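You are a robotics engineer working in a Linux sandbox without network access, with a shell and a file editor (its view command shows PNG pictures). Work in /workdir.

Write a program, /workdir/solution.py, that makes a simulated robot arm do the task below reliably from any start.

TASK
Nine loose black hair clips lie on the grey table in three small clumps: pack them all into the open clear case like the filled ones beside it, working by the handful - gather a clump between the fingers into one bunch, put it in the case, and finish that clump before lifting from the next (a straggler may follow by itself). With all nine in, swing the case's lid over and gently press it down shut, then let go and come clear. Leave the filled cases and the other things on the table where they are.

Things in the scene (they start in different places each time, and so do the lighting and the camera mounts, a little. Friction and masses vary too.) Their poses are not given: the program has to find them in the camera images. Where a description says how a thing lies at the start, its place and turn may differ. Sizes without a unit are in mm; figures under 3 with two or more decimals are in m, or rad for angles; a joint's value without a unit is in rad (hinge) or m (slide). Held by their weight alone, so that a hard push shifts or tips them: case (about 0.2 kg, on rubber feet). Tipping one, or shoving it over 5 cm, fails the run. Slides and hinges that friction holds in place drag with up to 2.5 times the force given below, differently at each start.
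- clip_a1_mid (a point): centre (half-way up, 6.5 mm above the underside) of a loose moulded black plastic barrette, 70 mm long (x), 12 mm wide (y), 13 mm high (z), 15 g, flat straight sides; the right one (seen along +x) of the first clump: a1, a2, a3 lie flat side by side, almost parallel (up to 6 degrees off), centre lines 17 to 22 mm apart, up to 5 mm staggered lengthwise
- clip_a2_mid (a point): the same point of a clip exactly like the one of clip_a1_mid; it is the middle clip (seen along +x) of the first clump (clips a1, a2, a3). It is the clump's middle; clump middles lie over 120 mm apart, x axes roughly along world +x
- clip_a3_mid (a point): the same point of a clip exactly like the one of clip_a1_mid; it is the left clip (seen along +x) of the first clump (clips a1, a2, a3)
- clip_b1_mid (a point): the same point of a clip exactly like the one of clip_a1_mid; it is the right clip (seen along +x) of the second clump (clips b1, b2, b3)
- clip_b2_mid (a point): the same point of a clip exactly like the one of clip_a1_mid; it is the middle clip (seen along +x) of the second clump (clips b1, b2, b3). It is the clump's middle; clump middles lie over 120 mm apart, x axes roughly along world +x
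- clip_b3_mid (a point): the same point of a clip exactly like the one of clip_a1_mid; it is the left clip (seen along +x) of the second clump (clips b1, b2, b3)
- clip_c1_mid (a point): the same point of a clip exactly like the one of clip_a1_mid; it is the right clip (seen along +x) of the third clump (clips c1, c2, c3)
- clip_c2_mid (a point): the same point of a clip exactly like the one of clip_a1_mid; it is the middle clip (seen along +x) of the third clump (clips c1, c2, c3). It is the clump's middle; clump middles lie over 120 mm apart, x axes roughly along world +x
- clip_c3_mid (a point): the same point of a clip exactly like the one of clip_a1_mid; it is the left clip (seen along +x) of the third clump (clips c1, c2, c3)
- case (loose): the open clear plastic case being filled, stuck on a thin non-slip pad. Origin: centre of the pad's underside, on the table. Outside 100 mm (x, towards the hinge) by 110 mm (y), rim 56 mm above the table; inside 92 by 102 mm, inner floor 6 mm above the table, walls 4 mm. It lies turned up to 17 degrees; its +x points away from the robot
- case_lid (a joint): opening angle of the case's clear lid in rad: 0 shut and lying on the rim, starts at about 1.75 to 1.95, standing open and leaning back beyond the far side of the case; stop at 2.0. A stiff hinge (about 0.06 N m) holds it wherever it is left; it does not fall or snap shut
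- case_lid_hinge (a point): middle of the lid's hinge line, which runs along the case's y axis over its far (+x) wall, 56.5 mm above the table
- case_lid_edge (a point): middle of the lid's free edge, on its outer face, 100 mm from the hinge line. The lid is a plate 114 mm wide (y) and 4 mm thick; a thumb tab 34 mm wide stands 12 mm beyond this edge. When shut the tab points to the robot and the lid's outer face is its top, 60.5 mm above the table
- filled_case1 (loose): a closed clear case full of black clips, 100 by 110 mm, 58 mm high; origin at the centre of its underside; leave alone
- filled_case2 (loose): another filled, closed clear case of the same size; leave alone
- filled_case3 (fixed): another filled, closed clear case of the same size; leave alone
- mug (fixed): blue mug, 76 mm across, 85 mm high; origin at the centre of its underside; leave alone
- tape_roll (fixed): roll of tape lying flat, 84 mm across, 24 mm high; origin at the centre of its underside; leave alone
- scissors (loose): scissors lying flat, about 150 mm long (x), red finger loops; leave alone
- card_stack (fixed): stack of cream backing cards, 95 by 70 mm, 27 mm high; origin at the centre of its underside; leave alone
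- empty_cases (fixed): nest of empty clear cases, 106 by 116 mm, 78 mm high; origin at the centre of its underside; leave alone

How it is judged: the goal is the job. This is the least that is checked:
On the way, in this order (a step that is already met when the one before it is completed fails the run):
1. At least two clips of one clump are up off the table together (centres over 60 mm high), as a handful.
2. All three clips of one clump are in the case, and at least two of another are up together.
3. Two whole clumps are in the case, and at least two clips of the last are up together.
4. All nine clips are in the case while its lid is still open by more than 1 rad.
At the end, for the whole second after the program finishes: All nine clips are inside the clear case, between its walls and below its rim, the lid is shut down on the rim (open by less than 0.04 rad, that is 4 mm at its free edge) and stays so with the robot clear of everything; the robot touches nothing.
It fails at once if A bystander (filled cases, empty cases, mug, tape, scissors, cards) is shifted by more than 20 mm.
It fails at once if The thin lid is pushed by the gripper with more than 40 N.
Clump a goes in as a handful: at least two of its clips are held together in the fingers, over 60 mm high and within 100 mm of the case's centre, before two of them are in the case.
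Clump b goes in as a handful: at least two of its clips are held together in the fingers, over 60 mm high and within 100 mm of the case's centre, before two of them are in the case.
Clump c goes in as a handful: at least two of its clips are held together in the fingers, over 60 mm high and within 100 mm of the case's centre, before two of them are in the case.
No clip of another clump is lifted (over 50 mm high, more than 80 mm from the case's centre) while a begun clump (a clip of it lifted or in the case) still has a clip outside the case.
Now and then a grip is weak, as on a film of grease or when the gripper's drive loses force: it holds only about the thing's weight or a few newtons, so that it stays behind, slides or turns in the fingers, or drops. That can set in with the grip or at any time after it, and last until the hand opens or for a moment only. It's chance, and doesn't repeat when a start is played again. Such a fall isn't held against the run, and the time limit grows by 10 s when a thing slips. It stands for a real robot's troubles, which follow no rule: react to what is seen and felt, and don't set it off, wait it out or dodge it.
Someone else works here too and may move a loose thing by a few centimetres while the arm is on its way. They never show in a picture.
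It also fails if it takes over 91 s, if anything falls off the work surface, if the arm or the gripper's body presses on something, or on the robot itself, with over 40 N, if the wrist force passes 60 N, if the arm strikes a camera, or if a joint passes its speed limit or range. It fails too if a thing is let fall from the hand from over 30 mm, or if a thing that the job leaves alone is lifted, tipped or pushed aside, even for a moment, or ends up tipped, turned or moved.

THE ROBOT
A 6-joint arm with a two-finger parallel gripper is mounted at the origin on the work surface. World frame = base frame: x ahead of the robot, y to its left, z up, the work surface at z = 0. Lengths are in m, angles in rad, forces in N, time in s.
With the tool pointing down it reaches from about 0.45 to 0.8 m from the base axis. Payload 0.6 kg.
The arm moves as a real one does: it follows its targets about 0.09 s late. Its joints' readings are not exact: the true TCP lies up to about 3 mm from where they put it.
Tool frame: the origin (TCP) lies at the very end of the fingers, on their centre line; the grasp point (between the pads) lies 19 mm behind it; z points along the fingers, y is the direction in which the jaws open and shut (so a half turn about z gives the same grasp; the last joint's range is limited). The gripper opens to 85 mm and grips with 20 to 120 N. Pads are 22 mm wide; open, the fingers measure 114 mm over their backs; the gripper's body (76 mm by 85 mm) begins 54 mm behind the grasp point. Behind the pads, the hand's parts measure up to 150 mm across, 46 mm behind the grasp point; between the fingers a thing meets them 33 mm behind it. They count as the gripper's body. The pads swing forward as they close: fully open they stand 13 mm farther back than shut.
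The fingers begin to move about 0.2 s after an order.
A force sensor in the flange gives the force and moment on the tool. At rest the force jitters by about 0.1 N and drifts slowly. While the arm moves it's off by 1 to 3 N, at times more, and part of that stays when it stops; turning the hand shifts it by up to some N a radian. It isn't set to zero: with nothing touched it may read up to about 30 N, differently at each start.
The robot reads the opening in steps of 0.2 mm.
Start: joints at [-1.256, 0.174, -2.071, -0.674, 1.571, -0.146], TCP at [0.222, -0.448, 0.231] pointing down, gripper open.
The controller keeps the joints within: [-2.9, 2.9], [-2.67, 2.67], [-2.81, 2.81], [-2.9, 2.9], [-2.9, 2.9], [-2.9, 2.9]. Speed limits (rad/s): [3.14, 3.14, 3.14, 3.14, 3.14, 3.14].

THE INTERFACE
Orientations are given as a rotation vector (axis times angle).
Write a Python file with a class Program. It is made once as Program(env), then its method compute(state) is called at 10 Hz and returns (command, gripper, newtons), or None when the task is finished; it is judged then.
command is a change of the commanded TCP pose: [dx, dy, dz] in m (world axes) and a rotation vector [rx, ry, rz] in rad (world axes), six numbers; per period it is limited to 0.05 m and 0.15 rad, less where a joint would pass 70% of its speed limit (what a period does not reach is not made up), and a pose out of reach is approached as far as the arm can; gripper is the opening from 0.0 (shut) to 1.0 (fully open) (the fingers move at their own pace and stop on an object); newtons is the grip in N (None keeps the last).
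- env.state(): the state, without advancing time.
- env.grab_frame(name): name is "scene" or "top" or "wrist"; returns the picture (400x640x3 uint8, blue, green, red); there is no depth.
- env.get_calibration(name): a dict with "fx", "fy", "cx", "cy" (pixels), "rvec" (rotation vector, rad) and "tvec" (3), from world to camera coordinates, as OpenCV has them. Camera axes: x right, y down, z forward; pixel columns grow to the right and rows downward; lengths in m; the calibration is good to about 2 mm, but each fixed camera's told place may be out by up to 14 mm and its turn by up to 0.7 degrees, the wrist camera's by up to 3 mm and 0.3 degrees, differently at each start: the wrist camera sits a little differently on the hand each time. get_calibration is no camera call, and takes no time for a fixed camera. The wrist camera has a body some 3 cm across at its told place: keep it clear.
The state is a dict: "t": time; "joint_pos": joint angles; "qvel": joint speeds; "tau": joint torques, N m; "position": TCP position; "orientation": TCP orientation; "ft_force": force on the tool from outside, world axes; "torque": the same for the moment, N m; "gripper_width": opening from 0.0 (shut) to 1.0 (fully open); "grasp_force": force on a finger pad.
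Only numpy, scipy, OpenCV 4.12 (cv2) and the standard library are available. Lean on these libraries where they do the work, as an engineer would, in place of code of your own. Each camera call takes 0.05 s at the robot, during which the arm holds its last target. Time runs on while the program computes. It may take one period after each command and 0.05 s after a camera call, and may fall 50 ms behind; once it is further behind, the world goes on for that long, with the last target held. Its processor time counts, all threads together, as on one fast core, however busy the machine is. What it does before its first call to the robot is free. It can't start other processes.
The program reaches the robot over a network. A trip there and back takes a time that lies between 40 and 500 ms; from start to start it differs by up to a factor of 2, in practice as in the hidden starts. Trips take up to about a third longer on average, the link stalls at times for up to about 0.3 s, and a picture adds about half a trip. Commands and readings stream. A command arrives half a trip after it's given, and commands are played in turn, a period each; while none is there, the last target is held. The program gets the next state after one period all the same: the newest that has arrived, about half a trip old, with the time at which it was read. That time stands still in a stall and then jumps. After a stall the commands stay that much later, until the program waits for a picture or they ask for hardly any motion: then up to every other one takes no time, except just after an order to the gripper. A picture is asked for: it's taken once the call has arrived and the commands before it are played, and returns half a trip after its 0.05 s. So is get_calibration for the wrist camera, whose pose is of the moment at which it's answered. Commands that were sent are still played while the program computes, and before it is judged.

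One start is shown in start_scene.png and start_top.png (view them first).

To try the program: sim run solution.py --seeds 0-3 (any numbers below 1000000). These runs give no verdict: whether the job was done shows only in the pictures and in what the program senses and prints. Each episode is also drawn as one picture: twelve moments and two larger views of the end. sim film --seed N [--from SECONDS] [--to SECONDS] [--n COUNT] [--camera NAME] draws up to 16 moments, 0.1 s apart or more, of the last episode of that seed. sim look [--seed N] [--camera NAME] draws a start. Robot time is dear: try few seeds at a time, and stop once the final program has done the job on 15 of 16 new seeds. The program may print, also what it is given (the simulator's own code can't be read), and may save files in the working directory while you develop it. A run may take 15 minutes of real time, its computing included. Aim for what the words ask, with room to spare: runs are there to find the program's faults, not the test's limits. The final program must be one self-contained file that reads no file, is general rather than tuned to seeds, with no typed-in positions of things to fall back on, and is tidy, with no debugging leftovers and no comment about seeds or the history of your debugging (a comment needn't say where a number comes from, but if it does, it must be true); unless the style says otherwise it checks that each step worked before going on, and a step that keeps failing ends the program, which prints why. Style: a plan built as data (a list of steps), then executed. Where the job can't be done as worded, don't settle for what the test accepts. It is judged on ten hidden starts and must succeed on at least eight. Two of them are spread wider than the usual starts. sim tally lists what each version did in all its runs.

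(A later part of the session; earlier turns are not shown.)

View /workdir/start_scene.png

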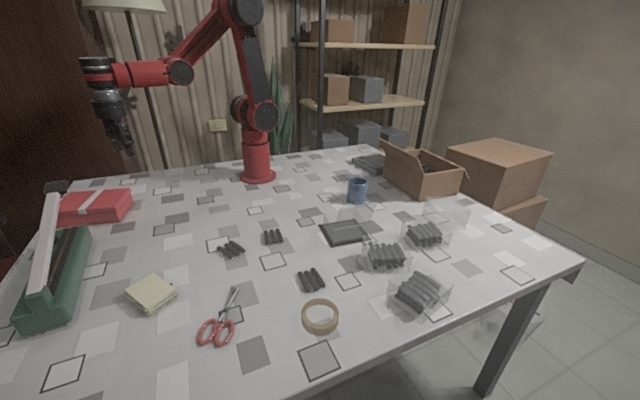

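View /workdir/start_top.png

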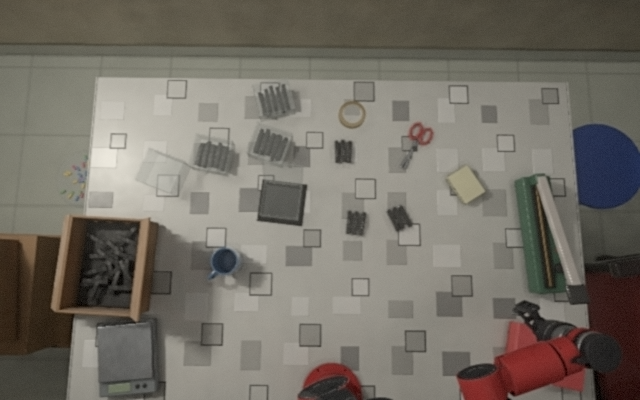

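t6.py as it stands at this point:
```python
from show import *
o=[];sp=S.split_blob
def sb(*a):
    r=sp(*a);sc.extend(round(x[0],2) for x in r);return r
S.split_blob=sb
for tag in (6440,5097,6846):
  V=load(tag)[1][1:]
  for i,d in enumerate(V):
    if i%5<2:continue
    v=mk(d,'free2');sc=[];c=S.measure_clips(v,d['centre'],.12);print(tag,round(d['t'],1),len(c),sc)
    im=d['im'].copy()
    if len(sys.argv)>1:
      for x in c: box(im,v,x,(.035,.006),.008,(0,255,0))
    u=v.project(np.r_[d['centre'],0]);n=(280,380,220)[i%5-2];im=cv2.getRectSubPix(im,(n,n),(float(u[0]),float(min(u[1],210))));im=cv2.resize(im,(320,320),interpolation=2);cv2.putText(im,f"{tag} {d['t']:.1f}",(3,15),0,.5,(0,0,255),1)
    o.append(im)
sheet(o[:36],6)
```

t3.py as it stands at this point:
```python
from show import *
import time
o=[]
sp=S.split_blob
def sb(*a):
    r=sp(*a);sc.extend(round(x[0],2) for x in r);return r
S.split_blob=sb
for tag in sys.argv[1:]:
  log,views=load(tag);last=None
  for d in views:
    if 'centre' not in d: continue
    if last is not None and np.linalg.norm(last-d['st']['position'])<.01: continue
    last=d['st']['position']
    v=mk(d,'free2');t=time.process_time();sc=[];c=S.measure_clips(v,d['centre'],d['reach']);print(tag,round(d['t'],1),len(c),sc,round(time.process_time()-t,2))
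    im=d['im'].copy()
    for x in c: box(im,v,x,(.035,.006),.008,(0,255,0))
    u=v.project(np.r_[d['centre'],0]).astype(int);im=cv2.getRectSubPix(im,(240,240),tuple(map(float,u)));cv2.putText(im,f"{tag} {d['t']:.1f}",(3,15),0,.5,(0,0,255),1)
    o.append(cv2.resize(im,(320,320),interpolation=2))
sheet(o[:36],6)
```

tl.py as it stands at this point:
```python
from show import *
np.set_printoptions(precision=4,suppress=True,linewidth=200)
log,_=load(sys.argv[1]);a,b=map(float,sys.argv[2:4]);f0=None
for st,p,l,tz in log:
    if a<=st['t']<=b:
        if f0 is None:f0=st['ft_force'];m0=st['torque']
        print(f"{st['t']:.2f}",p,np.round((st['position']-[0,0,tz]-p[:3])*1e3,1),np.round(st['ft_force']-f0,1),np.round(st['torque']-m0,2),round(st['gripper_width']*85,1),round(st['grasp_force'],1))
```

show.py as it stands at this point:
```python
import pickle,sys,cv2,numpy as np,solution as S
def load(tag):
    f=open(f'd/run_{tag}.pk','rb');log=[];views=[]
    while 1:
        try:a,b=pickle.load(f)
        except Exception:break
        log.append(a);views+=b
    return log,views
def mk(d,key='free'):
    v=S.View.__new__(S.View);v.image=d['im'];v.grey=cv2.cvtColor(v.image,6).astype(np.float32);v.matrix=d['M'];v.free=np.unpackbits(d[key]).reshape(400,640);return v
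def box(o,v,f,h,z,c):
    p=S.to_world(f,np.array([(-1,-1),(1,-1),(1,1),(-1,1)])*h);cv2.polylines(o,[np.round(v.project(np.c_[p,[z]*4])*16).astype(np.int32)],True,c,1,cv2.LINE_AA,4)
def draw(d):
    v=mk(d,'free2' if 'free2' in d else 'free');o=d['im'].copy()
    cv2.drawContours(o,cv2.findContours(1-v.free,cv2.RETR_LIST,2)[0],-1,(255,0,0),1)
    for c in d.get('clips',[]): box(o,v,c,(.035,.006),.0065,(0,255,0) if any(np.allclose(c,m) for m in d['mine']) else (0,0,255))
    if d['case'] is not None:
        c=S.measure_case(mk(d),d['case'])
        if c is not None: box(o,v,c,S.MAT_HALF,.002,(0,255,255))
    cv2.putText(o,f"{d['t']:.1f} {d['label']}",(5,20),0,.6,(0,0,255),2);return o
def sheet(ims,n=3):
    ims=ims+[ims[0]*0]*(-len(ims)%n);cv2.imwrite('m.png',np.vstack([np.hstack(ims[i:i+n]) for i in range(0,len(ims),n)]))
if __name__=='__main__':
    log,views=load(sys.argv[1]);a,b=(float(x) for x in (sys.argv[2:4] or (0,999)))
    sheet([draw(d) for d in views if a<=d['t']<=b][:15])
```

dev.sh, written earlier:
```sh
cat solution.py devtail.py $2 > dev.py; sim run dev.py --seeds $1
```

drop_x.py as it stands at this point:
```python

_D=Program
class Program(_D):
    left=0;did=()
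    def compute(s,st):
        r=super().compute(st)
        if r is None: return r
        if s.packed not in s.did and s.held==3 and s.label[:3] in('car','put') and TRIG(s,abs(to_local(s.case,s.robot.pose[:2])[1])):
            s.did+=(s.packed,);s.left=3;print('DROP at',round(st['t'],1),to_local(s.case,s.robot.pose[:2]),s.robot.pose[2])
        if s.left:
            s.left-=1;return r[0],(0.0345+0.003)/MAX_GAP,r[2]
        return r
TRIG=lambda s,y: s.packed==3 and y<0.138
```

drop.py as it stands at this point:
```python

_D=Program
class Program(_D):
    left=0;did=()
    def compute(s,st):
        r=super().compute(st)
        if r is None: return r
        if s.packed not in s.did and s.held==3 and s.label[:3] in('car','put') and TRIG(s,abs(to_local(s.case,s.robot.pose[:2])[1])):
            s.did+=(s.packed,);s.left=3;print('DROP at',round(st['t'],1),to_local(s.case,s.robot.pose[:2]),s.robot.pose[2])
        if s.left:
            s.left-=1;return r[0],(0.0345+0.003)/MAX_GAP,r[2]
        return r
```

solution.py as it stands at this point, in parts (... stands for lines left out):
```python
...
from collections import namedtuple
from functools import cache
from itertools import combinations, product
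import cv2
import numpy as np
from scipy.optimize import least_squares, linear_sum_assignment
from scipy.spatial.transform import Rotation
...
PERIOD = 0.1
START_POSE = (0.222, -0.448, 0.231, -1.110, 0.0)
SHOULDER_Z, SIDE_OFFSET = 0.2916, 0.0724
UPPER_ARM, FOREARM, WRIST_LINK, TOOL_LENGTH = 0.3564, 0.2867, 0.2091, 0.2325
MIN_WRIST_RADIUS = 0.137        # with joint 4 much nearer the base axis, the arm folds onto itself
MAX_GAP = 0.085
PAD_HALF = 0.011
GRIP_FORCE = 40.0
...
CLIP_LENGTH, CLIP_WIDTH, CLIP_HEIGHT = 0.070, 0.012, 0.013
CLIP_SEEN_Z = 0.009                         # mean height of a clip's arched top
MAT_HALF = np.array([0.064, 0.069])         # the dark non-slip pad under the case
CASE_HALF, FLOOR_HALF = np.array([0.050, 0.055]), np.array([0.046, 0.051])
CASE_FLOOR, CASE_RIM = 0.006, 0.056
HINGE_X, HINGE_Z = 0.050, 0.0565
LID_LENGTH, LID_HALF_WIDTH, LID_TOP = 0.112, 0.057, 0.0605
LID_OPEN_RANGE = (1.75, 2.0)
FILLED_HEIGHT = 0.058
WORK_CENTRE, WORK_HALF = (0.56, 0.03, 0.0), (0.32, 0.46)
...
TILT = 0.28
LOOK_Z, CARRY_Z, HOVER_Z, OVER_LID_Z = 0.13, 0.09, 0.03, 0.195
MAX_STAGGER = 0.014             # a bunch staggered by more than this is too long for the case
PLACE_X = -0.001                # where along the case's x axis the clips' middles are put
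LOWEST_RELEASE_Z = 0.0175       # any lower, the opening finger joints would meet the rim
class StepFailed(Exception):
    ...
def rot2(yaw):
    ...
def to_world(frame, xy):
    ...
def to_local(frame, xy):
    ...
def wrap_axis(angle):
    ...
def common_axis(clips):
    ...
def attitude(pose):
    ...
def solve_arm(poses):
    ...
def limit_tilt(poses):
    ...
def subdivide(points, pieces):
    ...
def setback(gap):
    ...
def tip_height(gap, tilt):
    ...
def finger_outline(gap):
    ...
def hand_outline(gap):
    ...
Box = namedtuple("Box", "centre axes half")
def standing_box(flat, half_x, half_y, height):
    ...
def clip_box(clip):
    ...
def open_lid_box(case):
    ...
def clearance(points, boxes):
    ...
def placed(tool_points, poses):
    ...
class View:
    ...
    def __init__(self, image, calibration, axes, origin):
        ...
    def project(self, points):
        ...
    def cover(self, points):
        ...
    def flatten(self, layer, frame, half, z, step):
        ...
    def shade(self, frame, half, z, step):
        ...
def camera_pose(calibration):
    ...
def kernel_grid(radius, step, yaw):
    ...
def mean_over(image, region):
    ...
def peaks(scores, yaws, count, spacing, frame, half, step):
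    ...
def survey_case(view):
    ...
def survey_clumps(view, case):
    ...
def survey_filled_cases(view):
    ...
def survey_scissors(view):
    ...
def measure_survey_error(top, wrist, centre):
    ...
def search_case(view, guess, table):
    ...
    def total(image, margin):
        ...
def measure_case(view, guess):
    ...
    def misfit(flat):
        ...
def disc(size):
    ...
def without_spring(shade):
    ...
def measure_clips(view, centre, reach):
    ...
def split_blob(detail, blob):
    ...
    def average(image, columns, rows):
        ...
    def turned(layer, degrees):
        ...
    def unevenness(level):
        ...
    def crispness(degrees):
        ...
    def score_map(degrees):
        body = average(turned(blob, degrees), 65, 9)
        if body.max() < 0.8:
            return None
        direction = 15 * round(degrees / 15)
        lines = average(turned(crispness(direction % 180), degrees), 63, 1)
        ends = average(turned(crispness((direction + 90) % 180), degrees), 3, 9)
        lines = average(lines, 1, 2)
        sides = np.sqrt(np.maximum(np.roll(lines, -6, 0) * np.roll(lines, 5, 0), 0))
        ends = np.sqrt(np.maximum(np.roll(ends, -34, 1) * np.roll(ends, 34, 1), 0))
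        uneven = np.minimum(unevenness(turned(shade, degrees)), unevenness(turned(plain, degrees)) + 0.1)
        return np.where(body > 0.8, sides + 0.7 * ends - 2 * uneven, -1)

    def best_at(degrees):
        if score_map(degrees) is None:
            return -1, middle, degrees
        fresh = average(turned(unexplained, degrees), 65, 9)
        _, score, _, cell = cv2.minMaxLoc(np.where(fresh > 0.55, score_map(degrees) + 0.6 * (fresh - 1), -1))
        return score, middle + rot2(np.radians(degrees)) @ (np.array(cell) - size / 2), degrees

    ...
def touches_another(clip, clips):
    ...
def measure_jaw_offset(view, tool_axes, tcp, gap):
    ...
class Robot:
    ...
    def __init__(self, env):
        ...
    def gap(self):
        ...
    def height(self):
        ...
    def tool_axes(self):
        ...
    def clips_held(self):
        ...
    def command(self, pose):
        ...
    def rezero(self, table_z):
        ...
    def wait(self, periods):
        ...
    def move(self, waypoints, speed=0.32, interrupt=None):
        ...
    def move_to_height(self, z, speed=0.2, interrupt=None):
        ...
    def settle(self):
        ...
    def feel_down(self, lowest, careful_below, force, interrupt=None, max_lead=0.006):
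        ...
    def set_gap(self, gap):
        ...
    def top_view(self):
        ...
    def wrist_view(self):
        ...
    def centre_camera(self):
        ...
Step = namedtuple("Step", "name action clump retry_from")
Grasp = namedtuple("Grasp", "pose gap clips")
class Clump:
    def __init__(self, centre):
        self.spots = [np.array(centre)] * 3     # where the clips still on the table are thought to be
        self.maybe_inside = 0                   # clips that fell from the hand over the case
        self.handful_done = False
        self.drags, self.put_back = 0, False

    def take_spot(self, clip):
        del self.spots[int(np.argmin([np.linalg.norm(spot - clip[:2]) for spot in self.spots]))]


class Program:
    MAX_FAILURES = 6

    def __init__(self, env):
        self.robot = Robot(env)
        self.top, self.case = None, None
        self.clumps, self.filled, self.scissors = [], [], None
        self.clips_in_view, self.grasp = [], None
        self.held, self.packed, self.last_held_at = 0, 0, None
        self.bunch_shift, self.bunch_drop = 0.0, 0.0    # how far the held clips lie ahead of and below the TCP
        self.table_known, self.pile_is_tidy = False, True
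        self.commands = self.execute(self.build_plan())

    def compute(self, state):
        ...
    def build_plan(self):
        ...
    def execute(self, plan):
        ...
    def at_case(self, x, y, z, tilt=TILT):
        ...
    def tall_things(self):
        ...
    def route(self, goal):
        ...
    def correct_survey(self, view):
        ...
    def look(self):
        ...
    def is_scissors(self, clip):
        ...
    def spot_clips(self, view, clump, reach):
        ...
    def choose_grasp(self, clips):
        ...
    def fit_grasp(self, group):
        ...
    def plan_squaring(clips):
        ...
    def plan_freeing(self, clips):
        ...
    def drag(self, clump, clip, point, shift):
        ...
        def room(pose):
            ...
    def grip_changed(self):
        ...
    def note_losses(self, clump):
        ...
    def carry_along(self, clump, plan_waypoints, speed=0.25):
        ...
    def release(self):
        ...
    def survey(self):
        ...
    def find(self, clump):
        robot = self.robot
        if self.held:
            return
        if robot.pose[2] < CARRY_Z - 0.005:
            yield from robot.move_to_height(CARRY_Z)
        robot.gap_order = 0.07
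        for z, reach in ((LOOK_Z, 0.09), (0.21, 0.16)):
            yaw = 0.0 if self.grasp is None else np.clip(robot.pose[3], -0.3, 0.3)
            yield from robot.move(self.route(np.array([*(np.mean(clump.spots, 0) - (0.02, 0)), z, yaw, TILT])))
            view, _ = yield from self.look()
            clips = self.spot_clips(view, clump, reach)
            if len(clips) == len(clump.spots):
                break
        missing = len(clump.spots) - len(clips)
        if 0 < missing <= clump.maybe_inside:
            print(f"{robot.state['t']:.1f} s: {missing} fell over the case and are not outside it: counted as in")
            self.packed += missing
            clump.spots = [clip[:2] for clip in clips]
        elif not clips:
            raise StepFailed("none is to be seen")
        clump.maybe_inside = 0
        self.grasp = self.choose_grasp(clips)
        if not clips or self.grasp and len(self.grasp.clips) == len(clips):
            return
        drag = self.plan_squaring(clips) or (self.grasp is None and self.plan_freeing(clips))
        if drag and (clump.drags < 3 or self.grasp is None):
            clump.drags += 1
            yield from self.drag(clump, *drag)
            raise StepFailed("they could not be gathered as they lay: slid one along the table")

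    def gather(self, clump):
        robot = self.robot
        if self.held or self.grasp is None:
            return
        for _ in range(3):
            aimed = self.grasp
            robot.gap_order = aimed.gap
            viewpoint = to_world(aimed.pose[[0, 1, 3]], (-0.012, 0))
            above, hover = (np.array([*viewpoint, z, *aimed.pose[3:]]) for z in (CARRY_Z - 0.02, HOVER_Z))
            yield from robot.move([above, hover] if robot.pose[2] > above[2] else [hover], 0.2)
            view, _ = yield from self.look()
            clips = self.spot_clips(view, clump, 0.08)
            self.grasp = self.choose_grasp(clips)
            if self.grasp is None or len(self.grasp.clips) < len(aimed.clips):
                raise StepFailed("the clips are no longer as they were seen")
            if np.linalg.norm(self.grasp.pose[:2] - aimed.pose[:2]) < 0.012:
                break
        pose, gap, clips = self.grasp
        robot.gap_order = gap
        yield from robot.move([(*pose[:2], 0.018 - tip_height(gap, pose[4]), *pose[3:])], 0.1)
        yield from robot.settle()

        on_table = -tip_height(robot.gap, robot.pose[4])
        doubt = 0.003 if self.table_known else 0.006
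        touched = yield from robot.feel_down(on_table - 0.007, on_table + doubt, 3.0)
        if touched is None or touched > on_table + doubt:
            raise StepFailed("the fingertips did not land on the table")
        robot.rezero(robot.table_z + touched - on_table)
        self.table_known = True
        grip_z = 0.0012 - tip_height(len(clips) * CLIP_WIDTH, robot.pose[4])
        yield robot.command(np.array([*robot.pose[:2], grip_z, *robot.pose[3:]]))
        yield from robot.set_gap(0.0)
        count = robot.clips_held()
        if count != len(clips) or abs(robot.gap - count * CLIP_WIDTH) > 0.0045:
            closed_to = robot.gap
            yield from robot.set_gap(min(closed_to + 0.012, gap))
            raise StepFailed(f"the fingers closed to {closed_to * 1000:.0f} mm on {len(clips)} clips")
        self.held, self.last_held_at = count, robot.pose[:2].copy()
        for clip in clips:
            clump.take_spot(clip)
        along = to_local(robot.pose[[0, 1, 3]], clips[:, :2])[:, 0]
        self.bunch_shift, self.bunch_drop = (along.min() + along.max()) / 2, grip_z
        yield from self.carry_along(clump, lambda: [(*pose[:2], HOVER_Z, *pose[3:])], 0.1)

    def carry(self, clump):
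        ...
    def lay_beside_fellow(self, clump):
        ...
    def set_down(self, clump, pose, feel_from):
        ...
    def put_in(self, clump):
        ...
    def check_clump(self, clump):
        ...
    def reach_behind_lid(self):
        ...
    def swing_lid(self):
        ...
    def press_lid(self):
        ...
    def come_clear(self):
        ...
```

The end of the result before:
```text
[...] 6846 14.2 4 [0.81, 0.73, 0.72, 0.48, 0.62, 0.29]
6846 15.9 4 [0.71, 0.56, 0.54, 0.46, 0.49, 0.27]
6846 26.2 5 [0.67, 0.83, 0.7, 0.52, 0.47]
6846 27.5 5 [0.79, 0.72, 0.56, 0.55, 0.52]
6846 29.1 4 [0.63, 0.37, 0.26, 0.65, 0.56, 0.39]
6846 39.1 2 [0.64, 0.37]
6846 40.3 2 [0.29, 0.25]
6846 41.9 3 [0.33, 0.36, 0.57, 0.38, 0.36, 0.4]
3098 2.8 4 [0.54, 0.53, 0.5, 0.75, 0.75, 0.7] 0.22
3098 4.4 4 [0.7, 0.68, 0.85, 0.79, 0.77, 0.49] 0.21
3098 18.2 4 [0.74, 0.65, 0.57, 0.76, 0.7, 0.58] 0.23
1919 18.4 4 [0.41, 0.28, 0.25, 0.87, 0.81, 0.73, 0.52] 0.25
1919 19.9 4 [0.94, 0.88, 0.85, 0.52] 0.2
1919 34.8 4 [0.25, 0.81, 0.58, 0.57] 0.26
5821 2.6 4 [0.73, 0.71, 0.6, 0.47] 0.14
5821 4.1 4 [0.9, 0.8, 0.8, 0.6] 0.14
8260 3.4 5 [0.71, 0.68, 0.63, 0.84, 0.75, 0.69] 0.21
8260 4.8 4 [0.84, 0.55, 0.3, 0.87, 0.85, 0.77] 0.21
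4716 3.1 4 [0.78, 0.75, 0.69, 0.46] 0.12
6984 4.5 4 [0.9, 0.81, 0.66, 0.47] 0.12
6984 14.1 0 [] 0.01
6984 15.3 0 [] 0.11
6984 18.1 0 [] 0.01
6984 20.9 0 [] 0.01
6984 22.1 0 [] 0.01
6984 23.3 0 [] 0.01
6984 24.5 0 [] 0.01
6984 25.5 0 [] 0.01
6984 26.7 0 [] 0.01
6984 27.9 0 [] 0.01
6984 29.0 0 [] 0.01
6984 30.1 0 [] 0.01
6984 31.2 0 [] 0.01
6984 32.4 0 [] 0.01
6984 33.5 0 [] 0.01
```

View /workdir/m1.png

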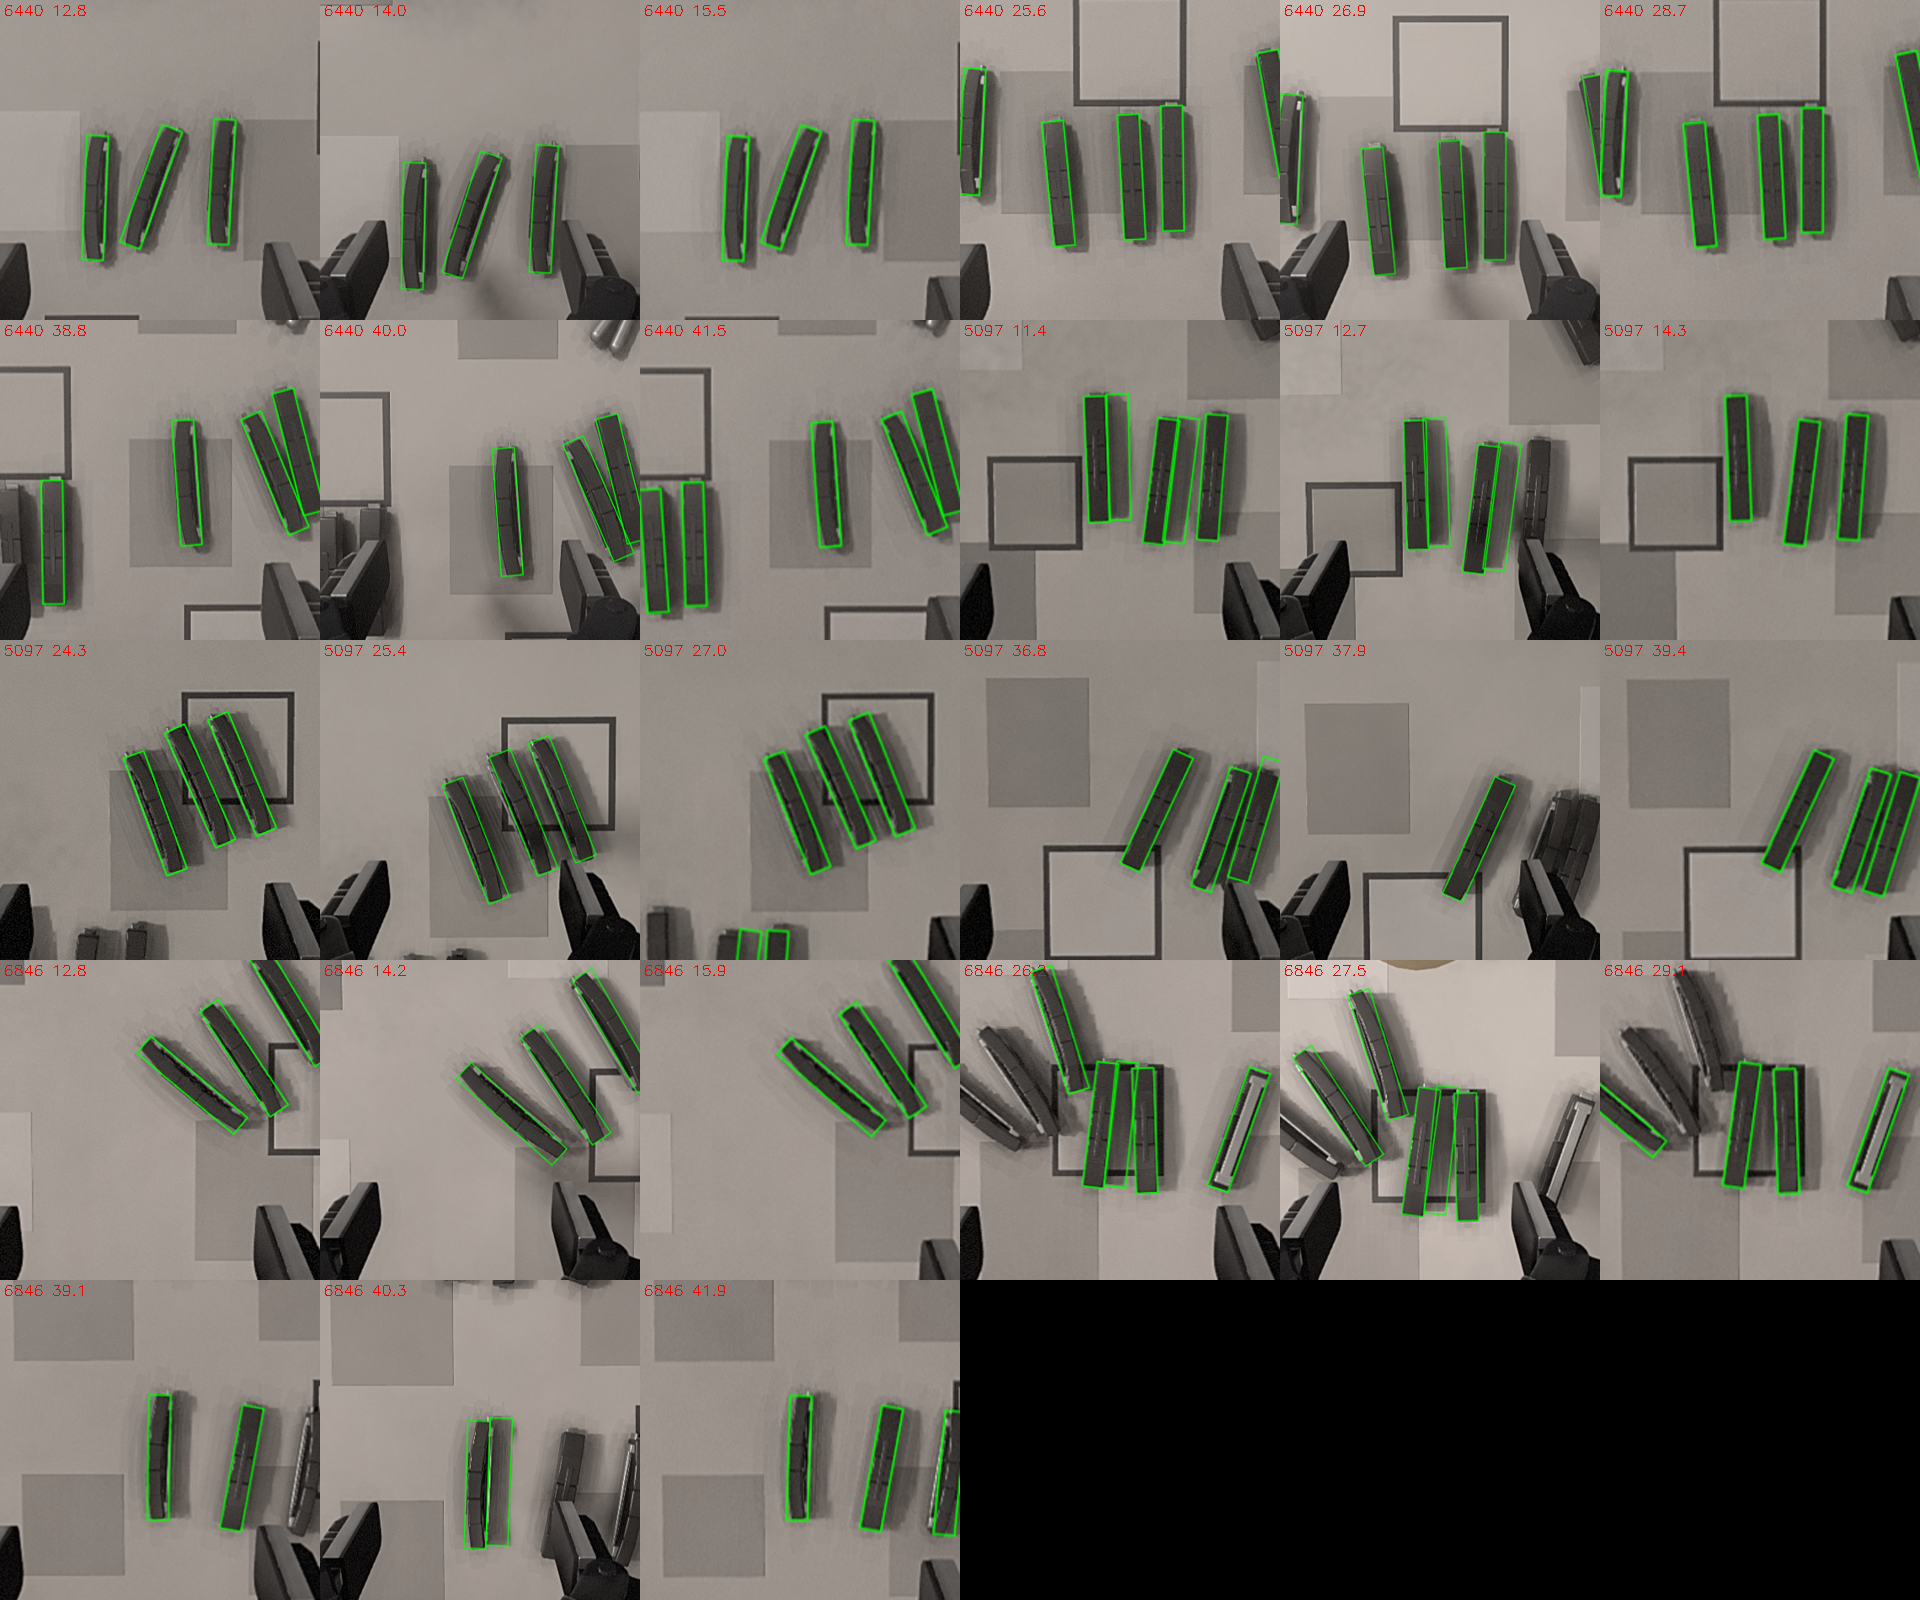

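```bash
cd /workdir; python3 - <<'E'
s=open('solution.py').read()
def rep(a,b):
    global s
    assert s.count(a)==1,(s.count(a),a)
    s=s.replace(a,b)
def span(a,b,new):
    global s
    i=s.index(a);j=s.index(b,i);s=s[:i]+new+s[j:]
span("        uneven = np.minimum(","    def best_at","""        level = turned(plain, degrees)
        uneven = np.minimum(unevenness(turned(shade, degrees)), unevenness(level) + 0.15)
        pale = np.maximum(average(level, 63, 9) + 0.75, 0)
        return np.where(body > 0.8, sides + 0.7 * ends - 2 * uneven - pale, -1)

""")
span("        count = robot.clips_held()\n","        along = to_local(robot.pose[[0, 1, 3]]","""        closed_to, count = robot.gap, robot.clips_held()
        side_by_side = 0 < count <= len(clump.spots) and abs(closed_to - count * CLIP_WIDTH) < 0.004
        if not side_by_side or count != len(clips) and not clump.miscounted:
            clump.miscounted = True
            yield from robot.set_gap(min(closed_to + 0.012, gap))
            raise StepFailed(f"the fingers closed to {closed_to * 1000:.0f} mm on what looked like {len(clips)}")
        self.held, self.last_held_at = count, robot.pose[:2].copy()
        for _ in range(count):
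            clump.take_spot(robot.pose)
""")
rep("        self.drags, self.put_back = 0, False\n","        self.drags, self.put_back, self.miscounted = 0, False, False\n")
rep("""    def take_spot(self, clip):
        del self.spots[int(np.argmin([np.linalg.norm(spot - clip[:2]) for spot in self.spots]))]""","""    def take_spot(self, near):
        del self.spots[int(np.argmin([np.linalg.norm(spot - near[:2]) for spot in self.spots]))]""")
rep("""            self.packed += missing
""","""            self.packed += missing
            clump.maybe_inside -= missing
""")
rep("        clump.maybe_inside = 0\n        self.grasp","        self.grasp")
rep("""            view, _ = yield from self.look()
            clips = self.spot_clips(view, clump, 0.08)
""","""            view, _ = yield from self.look()
            clips = self.spot_clips(view, clump, 0.08)
            self.clips_in_view += [old for old in neighbours
                                   if all(np.linalg.norm(old[:2] - new[:2]) > 0.008 for new in self.clips_in_view)]
""")
rep("""        for _ in range(3):
            aimed = self.grasp
""","""        neighbours = [clip for clip in self.clips_in_view if not (self.grasp.clips == clip).all(1).any()]
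        for _ in range(3):
            aimed = self.grasp
""")
open('solution.py','w').write(s)
E
python3 t6.py 1|awk '{printf "%s | ",$0}'; echo; python3 t3.py 7961 3762 3098 6496 1919 4287 3030 5739 5821 8260 5207 4716 7059| awk '$3!=3 || ($4+0<0) || /0\.[23][0-9]?[],]/'
sed -i 's/and s.held==3 and/and s.held==3 and s.robot.gap_order==0 and/' drop.py
mk(){ cat drop.py > drop_x.py; echo "TRIG=lambda s,y: $1" >> drop_x.py; }
mk "s.packed==6 and y<0.33"; bash dev.sh 10,16 drop_x.py
mk "s.packed==3 and y<0.138"; bash dev.sh 13 drop_x.py
mk "s.packed==0 and y<0.06"; bash dev.sh 11 drop_x.py
```

```text
6440 12.8 3 [0.58, 0.5, 0.45, 0.61, 0.59, 0.51] | 6440 14.0 3 [0.65, 0.45, 0.35, 0.63, 0.59, 0.47] | 6440 15.5 3 [0.53, 0.49, 0.47, 0.54, 0.54, 0.42] | 6440 25.6 6 [0.76, 0.59, 0.49, 0.69, 0.67, 0.68, 0.46, 0.45, 0.39, 0.34] | 6440 26.9 7 [0.8, 0.74, 0.57, 0.8, 0.72, 0.78, 0.44, 0.32, 0.22] | 6440 28.7 6 [0.64, 0.42, 0.38, 0.61, 0.57, 0.58, 0.47, 0.43, 0.41, 0.3] | 6440 38.8 4 [0.58, 0.57, 0.53, 0.63] | 6440 40.0 3 [0.65, 0.43, 0.55] | 6440 41.5 5 [0.51, 0.4, 0.45, 0.68, 0.57] | 5097 11.4 4 [0.34, 0.73, 0.63, 0.3, 0.83] | 5097 12.7 4 [0.78, 0.28, 0.94, 0.28] | 5097 14.3 3 [0.48, 0.41, 0.36, 0.67, 0.56, 0.7] | 5097 24.3 3 [0.52, 0.51, 0.5, 0.25] | 5097 25.4 3 [0.57, 0.46, 0.38] | 5097 27.0 5 [0.46, 0.45, 0.39, 0.69, 0.66, 0.28, 0.59] | 5097 36.8 3 [0.5, 0.32, 0.7, 0.53] | 5097 37.9 1 [0.69] | 5097 39.4 3 [0.52, 0.43, 0.65, 0.44] | 6846 12.8 4 [0.85, 0.64, 0.62, 0.49, 0.57, 0.31] | 6846 14.2 4 [0.81, 0.73, 0.72, 0.48, 0.62, 0.29] | 6846 15.9 4 [0.71, 0.56, 0.54, 0.46, 0.49, 0.27] | 6846 26.2 5 [0.57, 0.83, 0.7, 0.52, 0.47] | 6846 27.5 5 [0.79, 0.72, 0.56, 0.55, 0.52] | 6846 29.1 4 [0.53, 0.37, 0.26, 0.65, 0.56, 0.39] | 6846 39.1 2 [0.64, 0.37] | 6846 40.3 2 [0.26, 0.24] | 6846 41.9 3 [0.33, 0.26, 0.57, 0.38, 0.36, 0.4] | 
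7961 17.7 3 [0.55, 0.49, 0.47, 0.34] 0.17
3762 2.6 3 [0.24, 0.77, 0.77, 0.68] 0.15
3098 2.8 4 [0.54, 0.53, 0.5, 0.75, 0.75, 0.7] 0.23
3098 4.4 4 [0.7, 0.68, 0.85, 0.79, 0.77, 0.49] 0.22
3098 18.2 4 [0.74, 0.65, 0.57, 0.76, 0.7, 0.58] 0.24
1919 18.4 4 [0.41, 0.28, 0.25, 0.87, 0.81, 0.73, 0.52] 0.25
1919 19.9 4 [0.94, 0.88, 0.85, 0.52] 0.21
4287 23.4 3 [0.7, 0.25, 0.75, 0.71, 0.7] 0.14
5739 3.5 3 [0.24, 0.69, 0.7, 0.68] 0.19
5821 2.6 4 [0.73, 0.71, 0.6, 0.47] 0.14
5821 4.1 4 [0.9, 0.8, 0.8, 0.6] 0.14
8260 3.4 5 [0.71, 0.68, 0.63, 0.84, 0.75, 0.69] 0.21
8260 4.8 4 [0.84, 0.55, 0.3, 0.87, 0.85, 0.77] 0.21
5207 37.6 3 [0.28, 0.72, 0.71, 0.71] 0.35
4716 3.1 4 [0.78, 0.75, 0.69, 0.46] 0.12
4716 18.5 3 [0.6, 0.57, 0.23, 0.84, 0.77, 0.69] 0.19
4716 19.9 3 [0.6, 0.23, 0.94, 0.9, 0.86] 0.17
7059 4.5 3 [0.68, 0.4, 0.25, 0.87, 0.85, 0.79] 0.2
seed 10: ran (71.46 s, 2.41 s of it while the program computed)
  peaks (forces smoothed over 0.04 s; joint_speed as a share of its limit): {'wrist_N': 14.91, 'joint_speed': 0.42}
  printed:
    tag 3109
    survey err [-0.004  0.002  0.   ] cam [ 0.0844  0.0033 -0.1415]
    [3.0-9.6] gather a handful gap=34.3 case=[0.5747 0.1302 0.2048] grasp=[ 0.4741 -0.0099 -0.0063  0.2793  0.28  ] 0.067 n=3
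    [12.9-17.5] put it in gap=40.3 case=[0.5757 0.1312 0.2018]
    [19.3-24.6] gather a handful gap=34.5 case=[0.5757 0.1312 0.2018] grasp=[ 0.4704 -0.1292 -0.0052 -0.2444  0.28  ] 0.062 n=3
    [28.2-32.2] put it in gap=40.5 case=[0.576  0.1311 0.2017]
    [34.3-40.1] gather a handful gap=34.5 case=[0.576  0.1311 0.2017] grasp=[ 0.5996 -0.2122 -0.0057  0.4422  0.28  ] 0.064 n=3
    DROP at 40.8 [-0.045  -0.3188] 0.09000000000000001
    41.9 s: 3 of 3 clips slipped from the fingers
    41.9 s, clump 3: carry it over the case: the hand is empty
    [43.2-46.2] gather a handful gap=82.0 case=[0.576  0.1311 0.2017] grasp=[ 0.5919 -0.1506 -0.0112  0.4189  0.28  ] 0.082 n=3
    46.2 s, clump 3: gather a handful: the fingertips did not land on the table
    [47.8-53.6] gather a handful gap=36.5 case=[0.576  0.1311 0.2017] grasp=[ 0.5871 -0.1503 -0.0096  0.363   0.28  ] 0.078 n=3
    [56.9-60.0] put it in gap=42.5 case=[0.5758 0.1313 0.1992]
    [60.0-63.5] get behind the lid gap=0.0 case=[0.5754 0.1316 0.204 ]
       feel [0.053 0.062 5.   ] 0.059 table -0.0001
    70.0 s: 9 clips packed and the lid shut.
seed 16: ran (70.13 s, 1.99 s of it while the program computed)
  peaks (forces smoothed over 0.04 s; joint_speed as a share of its limit): {'wrist_N': 15.9, 'joint_speed': 0.44}; upsets: ['case was moved 20 mm at 9.5 s']
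  printed:
    tag 7002
    survey err [0.004 0.01  0.   ] cam [ 0.0844  0.0069 -0.1415]
    [2.8-8.2] gather a handful gap=34.5 case=[ 0.452  0.348 -0.1  ] grasp=[ 0.4742  0.0251 -0.006   0.1978  0.28  ] 0.066 n=3
    [11.9-15.8] put it in gap=40.5 case=[ 0.474   0.343  -0.0736]
    [17.9-23.1] gather a handful gap=34.5 case=[ 0.474   0.343  -0.0736] grasp=[ 0.5782 -0.0886 -0.0065  0.3724  0.28  ] 0.068 n=3
    [27.0-30.5] put it in gap=40.5 case=[ 0.4739  0.3431 -0.0746]
    [32.6-38.0] gather a handful gap=34.5 case=[ 0.4739  0.3431 -0.0746] grasp=[ 0.4787 -0.1231 -0.0055  0.1803  0.28  ] 0.064 n=3
    DROP at 39.2 [ 0.0055 -0.3254] 0.09000000000000001
    40.2 s: 3 of 3 clips slipped from the fingers
    40.2 s, clump 3: carry it over the case: the hand is empty
       feel [0.004 0.014 3.   ] 0.0105 table -0.0
    46.1 s, clump 3: find the clips: they could not be gathered as they lay: slid one along the table
    [48.0-53.0] gather a handful gap=36.5 case=[ 0.4739  0.3431 -0.0746] grasp=[ 0.4455  0.0621 -0.0088  0.0932  0.28  ] 0.075 n=3
    [56.4-59.3] put it in gap=42.5 case=[ 0.4738  0.3431 -0.0757]
    [59.3-62.5] get behind the lid gap=0.0 case=[ 0.4736  0.3434 -0.0768]
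       feel [0.053 0.062 5.   ] 0.0587 table 0.0001
    68.8 s: 9 clips packed and the lid shut.
seed 10 drawn, picture: /workdir/pics/film_38_10.png
seed 16 drawn, picture: /workdir/pics/film_38_16.png
2 run
seed 13: ran (76.08 s, 2.43 s of it while the program computed)
  peaks (forces smoothed over 0.04 s; joint_speed as a share of its limit): {'wrist_N': 15.77, 'joint_speed': 0.47}; upsets: ['case was moved 32 mm at 10.1 s']
  printed:
    tag 7059
    survey err [-0.016 -0.01   0.   ] cam [ 0.0844  0.005  -0.1415]
    [2.9-8.9] gather a handful gap=34.3 case=[0.532 0.252 0.1  ] grasp=[ 0.4721 -0.0479 -0.0062  0.4829  0.28  ] 0.066 n=3
    [12.5-16.6] put it in gap=40.3 case=[0.515  0.223  0.0939]
    [18.9-25.1] gather a handful gap=34.5 case=[0.515  0.223  0.0939] grasp=[ 0.6683 -0.0997 -0.0048 -0.4131  0.28  ] 0.061 n=3
    DROP at 27.5 [-0.0369 -0.1307] 0.09000000000000001
    28.6 s: 2 of 3 clips slipped from the fingers
    29.5 s: 1 of 1 clips slipped from the fingers
    [29.0-29.5] put it in gap=0.0 case=[0.5152 0.2229 0.095 ]
    29.5 s, clump 2: put it in: the hand is empty
       feel [0.004 0.014 3.   ] 0.0117 table -0.0004
    36.0 s, clump 2: find the clips: they could not be gathered as they lay: slid one along the table
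    [37.8-43.2] gather a handful gap=34.3 case=[0.5139 0.2216 0.0951] grasp=[ 0.4825  0.1087 -0.0068  0.4641  0.28  ] 0.069 n=3
    [46.4-50.2] put it in gap=40.3 case=[0.5145 0.2231 0.0934]
    [52.2-57.4] gather a handful gap=34.5 case=[0.5145 0.2231 0.0934] grasp=[ 0.5574 -0.1437 -0.006  -0.1629  0.28  ] 0.066 n=3
    [61.1-64.2] put it in gap=40.5 case=[0.5152 0.2231 0.0927]
    [64.2-67.8] get behind the lid gap=0.0 case=[0.515  0.2223 0.0974]
       feel [0.053 0.062 5.   ] 0.0591 table -0.0001
    74.6 s: 9 clips packed and the lid shut.
seed 13 drawn, picture: /workdir/pics/film_39_13.png
1 run
seed 11: ran (60.58 s, 1.73 s of it while the program computed)
  peaks (forces smoothed over 0.04 s; joint_speed as a share of its limit): {'wrist_N': 12.48, 'joint_speed': 0.42}
  printed:
    tag 6984
    survey err [0.01 0.   0.  ] cam [ 0.0844  0.0056 -0.1415]
    [2.9-8.5] gather a handful gap=34.3 case=[ 0.542  0.33  -0.3  ] grasp=[ 0.4639  0.0091 -0.0066 -0.192   0.28  ] 0.068 n=3
    DROP at 11.3 [-0.0156 -0.0455] 0.09000000000000001
    12.6 s: 3 of 3 clips slipped from the fingers
    [12.2-12.6] put it in gap=0.0 case=[ 0.5463  0.3283 -0.2768]
    12.6 s, clump 1: put it in: the hand is empty
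    14.8 s: 3 fell over the case and are not outside it: counted as in
    [14.8-14.8] gather a handful gap=70.0 case=[ 0.545   0.3278 -0.2774]
    [14.8-14.8] put it in gap=70.0 case=[ 0.545   0.3278 -0.2774]
    [17.4-22.8] gather a handful gap=34.3 case=[ 0.545   0.3278 -0.2774] grasp=[ 0.6349 -0.1804 -0.0059 -0.1687  0.28  ] 0.065 n=3
    [27.6-32.1] put it in gap=40.3 case=[ 0.5458  0.3284 -0.2784]
    [35.3-40.7] gather a handful gap=34.3 case=[ 0.5458  0.3284 -0.2784] grasp=[ 0.3914 -0.248  -0.0056 -0.7796  0.28  ] 0.064 n=3
    [45.5-49.2] put it in gap=40.3 case=[ 0.5461  0.3281 -0.278 ]
    [49.2-52.5] get behind the lid gap=0.0 case=[ 0.5457  0.3284 -0.2817]
       feel [0.053 0.062 5.   ] 0.0586 table 0.0002
    59.2 s: 9 clips packed and the lid shut.
seed 11 drawn, picture: /workdir/pics/film_40_11.png
1 run
```

```bash
cd /workdir; python3 tl.py 3109 45.0 46.4 | cut -c1-130;echo; python3 tl.py 3109 51.2 53.2 | cut -c1-130; python3 - <<'E'
from show import *
sheet([draw(d) for d in load(3109)[1] if 42<d['t']<57][:6]+[draw(d) for d in load(7059)[1] if 29.5<d['t']<40][:3])
E
```

View /workdir/m.png

```text
45.05 [ 0.5883 -0.152   0.0146  0.4214  0.28  ] [-6.6 -3.1 15.7] [0. 0. 0.] [0. 0. 0.] 82.8 0.0
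45.15 [ 0.5907 -0.1511  0.0094  0.4197  0.28  ] [-7.5 -3.8 17.8] [ 0.6 -0.2 -0.1] [-0.01 -0.01 -0.01] 82.3 0.0
45.24 [ 0.5919 -0.1506  0.0068  0.4189  0.28  ] [-6.3 -3.2 14.8] [-0.5 -0.7  0. ] [ 0.   -0.01 -0.02] 82.0 0.0
45.35 [ 0.5919 -0.1506  0.0068  0.4189  0.28  ] [-3.6 -1.1  6.1] [-0.1  0.1 -0.3] [ 0.01  0.02 -0.01] 82.0 0.0
45.45 [ 0.5919 -0.1506  0.0068  0.4189  0.28  ] [-1.6 -0.1  1.4] [ 0.8 -0.5 -0.4] [-0.    0.03  0.  ] 82.0 0.0
45.55 [ 0.5919 -0.1506  0.0041  0.4189  0.28  ] [-0.5  0.2  2.6] [ 0.5 -0.4 -0.3] [ 0.01  0.01 -0.01] 82.0 0.0
45.64 [ 0.5919 -0.1506  0.0014  0.4189  0.28  ] [-0.1 -0.1  5.8] [ 0.2 -0.4 -0.2] [ 0.01 -0.01 -0.01] 82.0 0.0
45.75 [ 0.5919 -0.1506  0.001   0.4189  0.28  ] [ 0.2 -0.2  6. ] [ 0.  -0.8 -0.6] [ 0.02 -0.01 -0.02] 82.0 0.0
45.85 [ 0.5919 -0.1506 -0.0016  0.4189  0.28  ] [ 0.2 -0.2  6. ] [ 0.4 -0.3 -0.5] [-0.01  0.01 -0.01] 82.0 0.0
45.95 [ 0.5919 -0.1506 -0.0043  0.4189  0.28  ] [-0.4  0.1  5.7] [ 0.  -0.5  0.1] [-0.03 -0.09 -0.  ] 82.0 0.9
46.04 [ 0.5919 -0.1506 -0.0046  0.4189  0.28  ] [ 0.4 -0.3  6. ] [-0.1 -0.1  0.8] [-0.03 -0.04 -0.04] 82.0 0.6
46.15 [ 0.5919 -0.1506  0.0006  0.4189  0.28  ] [ 1.6 -1.3  0. ] [-0.4 -1.4  5.7] [-0.32 -0.3  -0.09] 82.0 3.2
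46.25 [ 0.5919 -0.1506  0.0066  0.4189  0.28  ] [  0.2  -0.2 -10. ] [-0.6  0.7 -0.5] [0.04 0.03 0.01] 82.0 0.0
46.35 [ 0.5919 -0.1506  0.0185  0.4189  0.28  ] [ -0.7   0.  -23. ] [ 0.7 -0.4 -0.6] [-0.02  0.02 -0.01] 82.0 0.0

51.42 [ 0.5871 -0.1503 -0.0091  0.363   0.28  ] [-0.1 -0.1  6. ] [0. 0. 0.] [0. 0. 0.] 77.7 0.0
51.52 [ 0.5871 -0.1503 -0.0091  0.363   0.28  ] [ 0.3 -0.2  5.8] [-0.1  0.5 -0. ] [ 0.01 -0.02  0.  ] 77.7 0.0
51.62 [ 0.5871 -0.1503 -0.0091  0.363   0.28  ] [-0.3  0.   3.4] [-0.3  0.6 -0.7] [-0.    0.02  0.01] 77.7 0.0
51.72 [ 0.5871 -0.1503 -0.0091  0.363   0.28  ] [ 0.1 -0.1  2.4] [-0.1  0.6  0.7] [-0.   -0.02  0.  ] 77.7 0.0
51.80 [ 0.5871 -0.1503 -0.0101  0.363   0.28  ] [-0.3  0.   1.3] [-0.3  1.  -0.7] [-0.02  0.02  0.01] 77.7 0.0
51.92 [ 0.5871 -0.1503 -0.0111  0.363   0.28  ] [-0.2 -0.   2.2] [-0.2  0.2 -0. ] [0.   0.   0.01] 77.7 0.0
52.01 [ 0.5871 -0.1503 -0.0111  0.363   0.28  ] [-0.  -0.   2.2] [-0.3  0.8 -0.4] [0.01 0.01 0.01] 77.7 0.0
52.12 [ 0.5871 -0.1503 -0.0094  0.363   0.28  ] [ 0.2 -0.1  0. ] [-1.8  0.5  3.4] [0.25 0.3  0.14] 77.7 1.7
52.21 [ 0.5871 -0.1503  0.0005  0.363   0.28  ] [  0.3  -0.2 -10.3] [-5.9  1.3  8.4] [0.63 0.9  0.37] 77.7 4.1
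52.31 [ 0.5871 -0.1503  0.0005  0.363   0.28  ] [  0.3  -0.2 -10.3] [-5.6  1.3  8.3] [0.62 0.92 0.39] 77.7 4.3
52.42 [ 0.5871 -0.1503  0.0005  0.363   0.28  ] [-0.7  0.2 -9. ] [ 0.3  0.1 -1.2] [-0.    0.03  0.02] 77.7 0.0
52.51 [ 0.5871 -0.1503  0.0005  0.363   0.28  ] [ 0.9 -0.3 -0.2] [0.4 0.9 0.8] [ 0.03 -0.05  0.  ] 77.7 0.0
52.62 [ 0.5871 -0.1503  0.0005  0.363   0.28  ] [ 0.6 -0.5  1. ] [-0.4  0.8 -0.3] [ 0.    0.02 -0.  ] 77.7 0.0
52.72 [ 0.5871 -0.1503  0.0005  0.363   0.28  ] [ 0.1 -0.1  0.6] [0.6 1.2 0.1] [-0.   -0.01  0.01] 65.2 0.1
52.82 [ 0.5871 -0.1503  0.0005  0.363   0.28  ] [-0.2  0.   0.3] [-0.1  0.9 -0.8] [-0.03  0.03 -0.  ] 50.6 0.0
52.91 [ 0.5871 -0.1503  0.0005  0.363   0.28  ] [ 0.3 -0.2  0.9] [-1.3  1.1  6.4] [ 0.17 -0.07  0.04] 36.5 34.1
53.02 [ 0.5871 -0.1503  0.0005  0.363   0.28  ] [ 0.4 -0.3  1. ] [0.4 0.6 1. ] [-0.02 -0.05 -0.  ] 36.5 44.0
53.12 [ 0.5871 -0.1503  0.0038  0.363   0.28  ] [ 0.4 -0.3 -2.3] [0.3 0.7 2. ] [-0.01 -0.09 -0.01] 36.5 44.1
```

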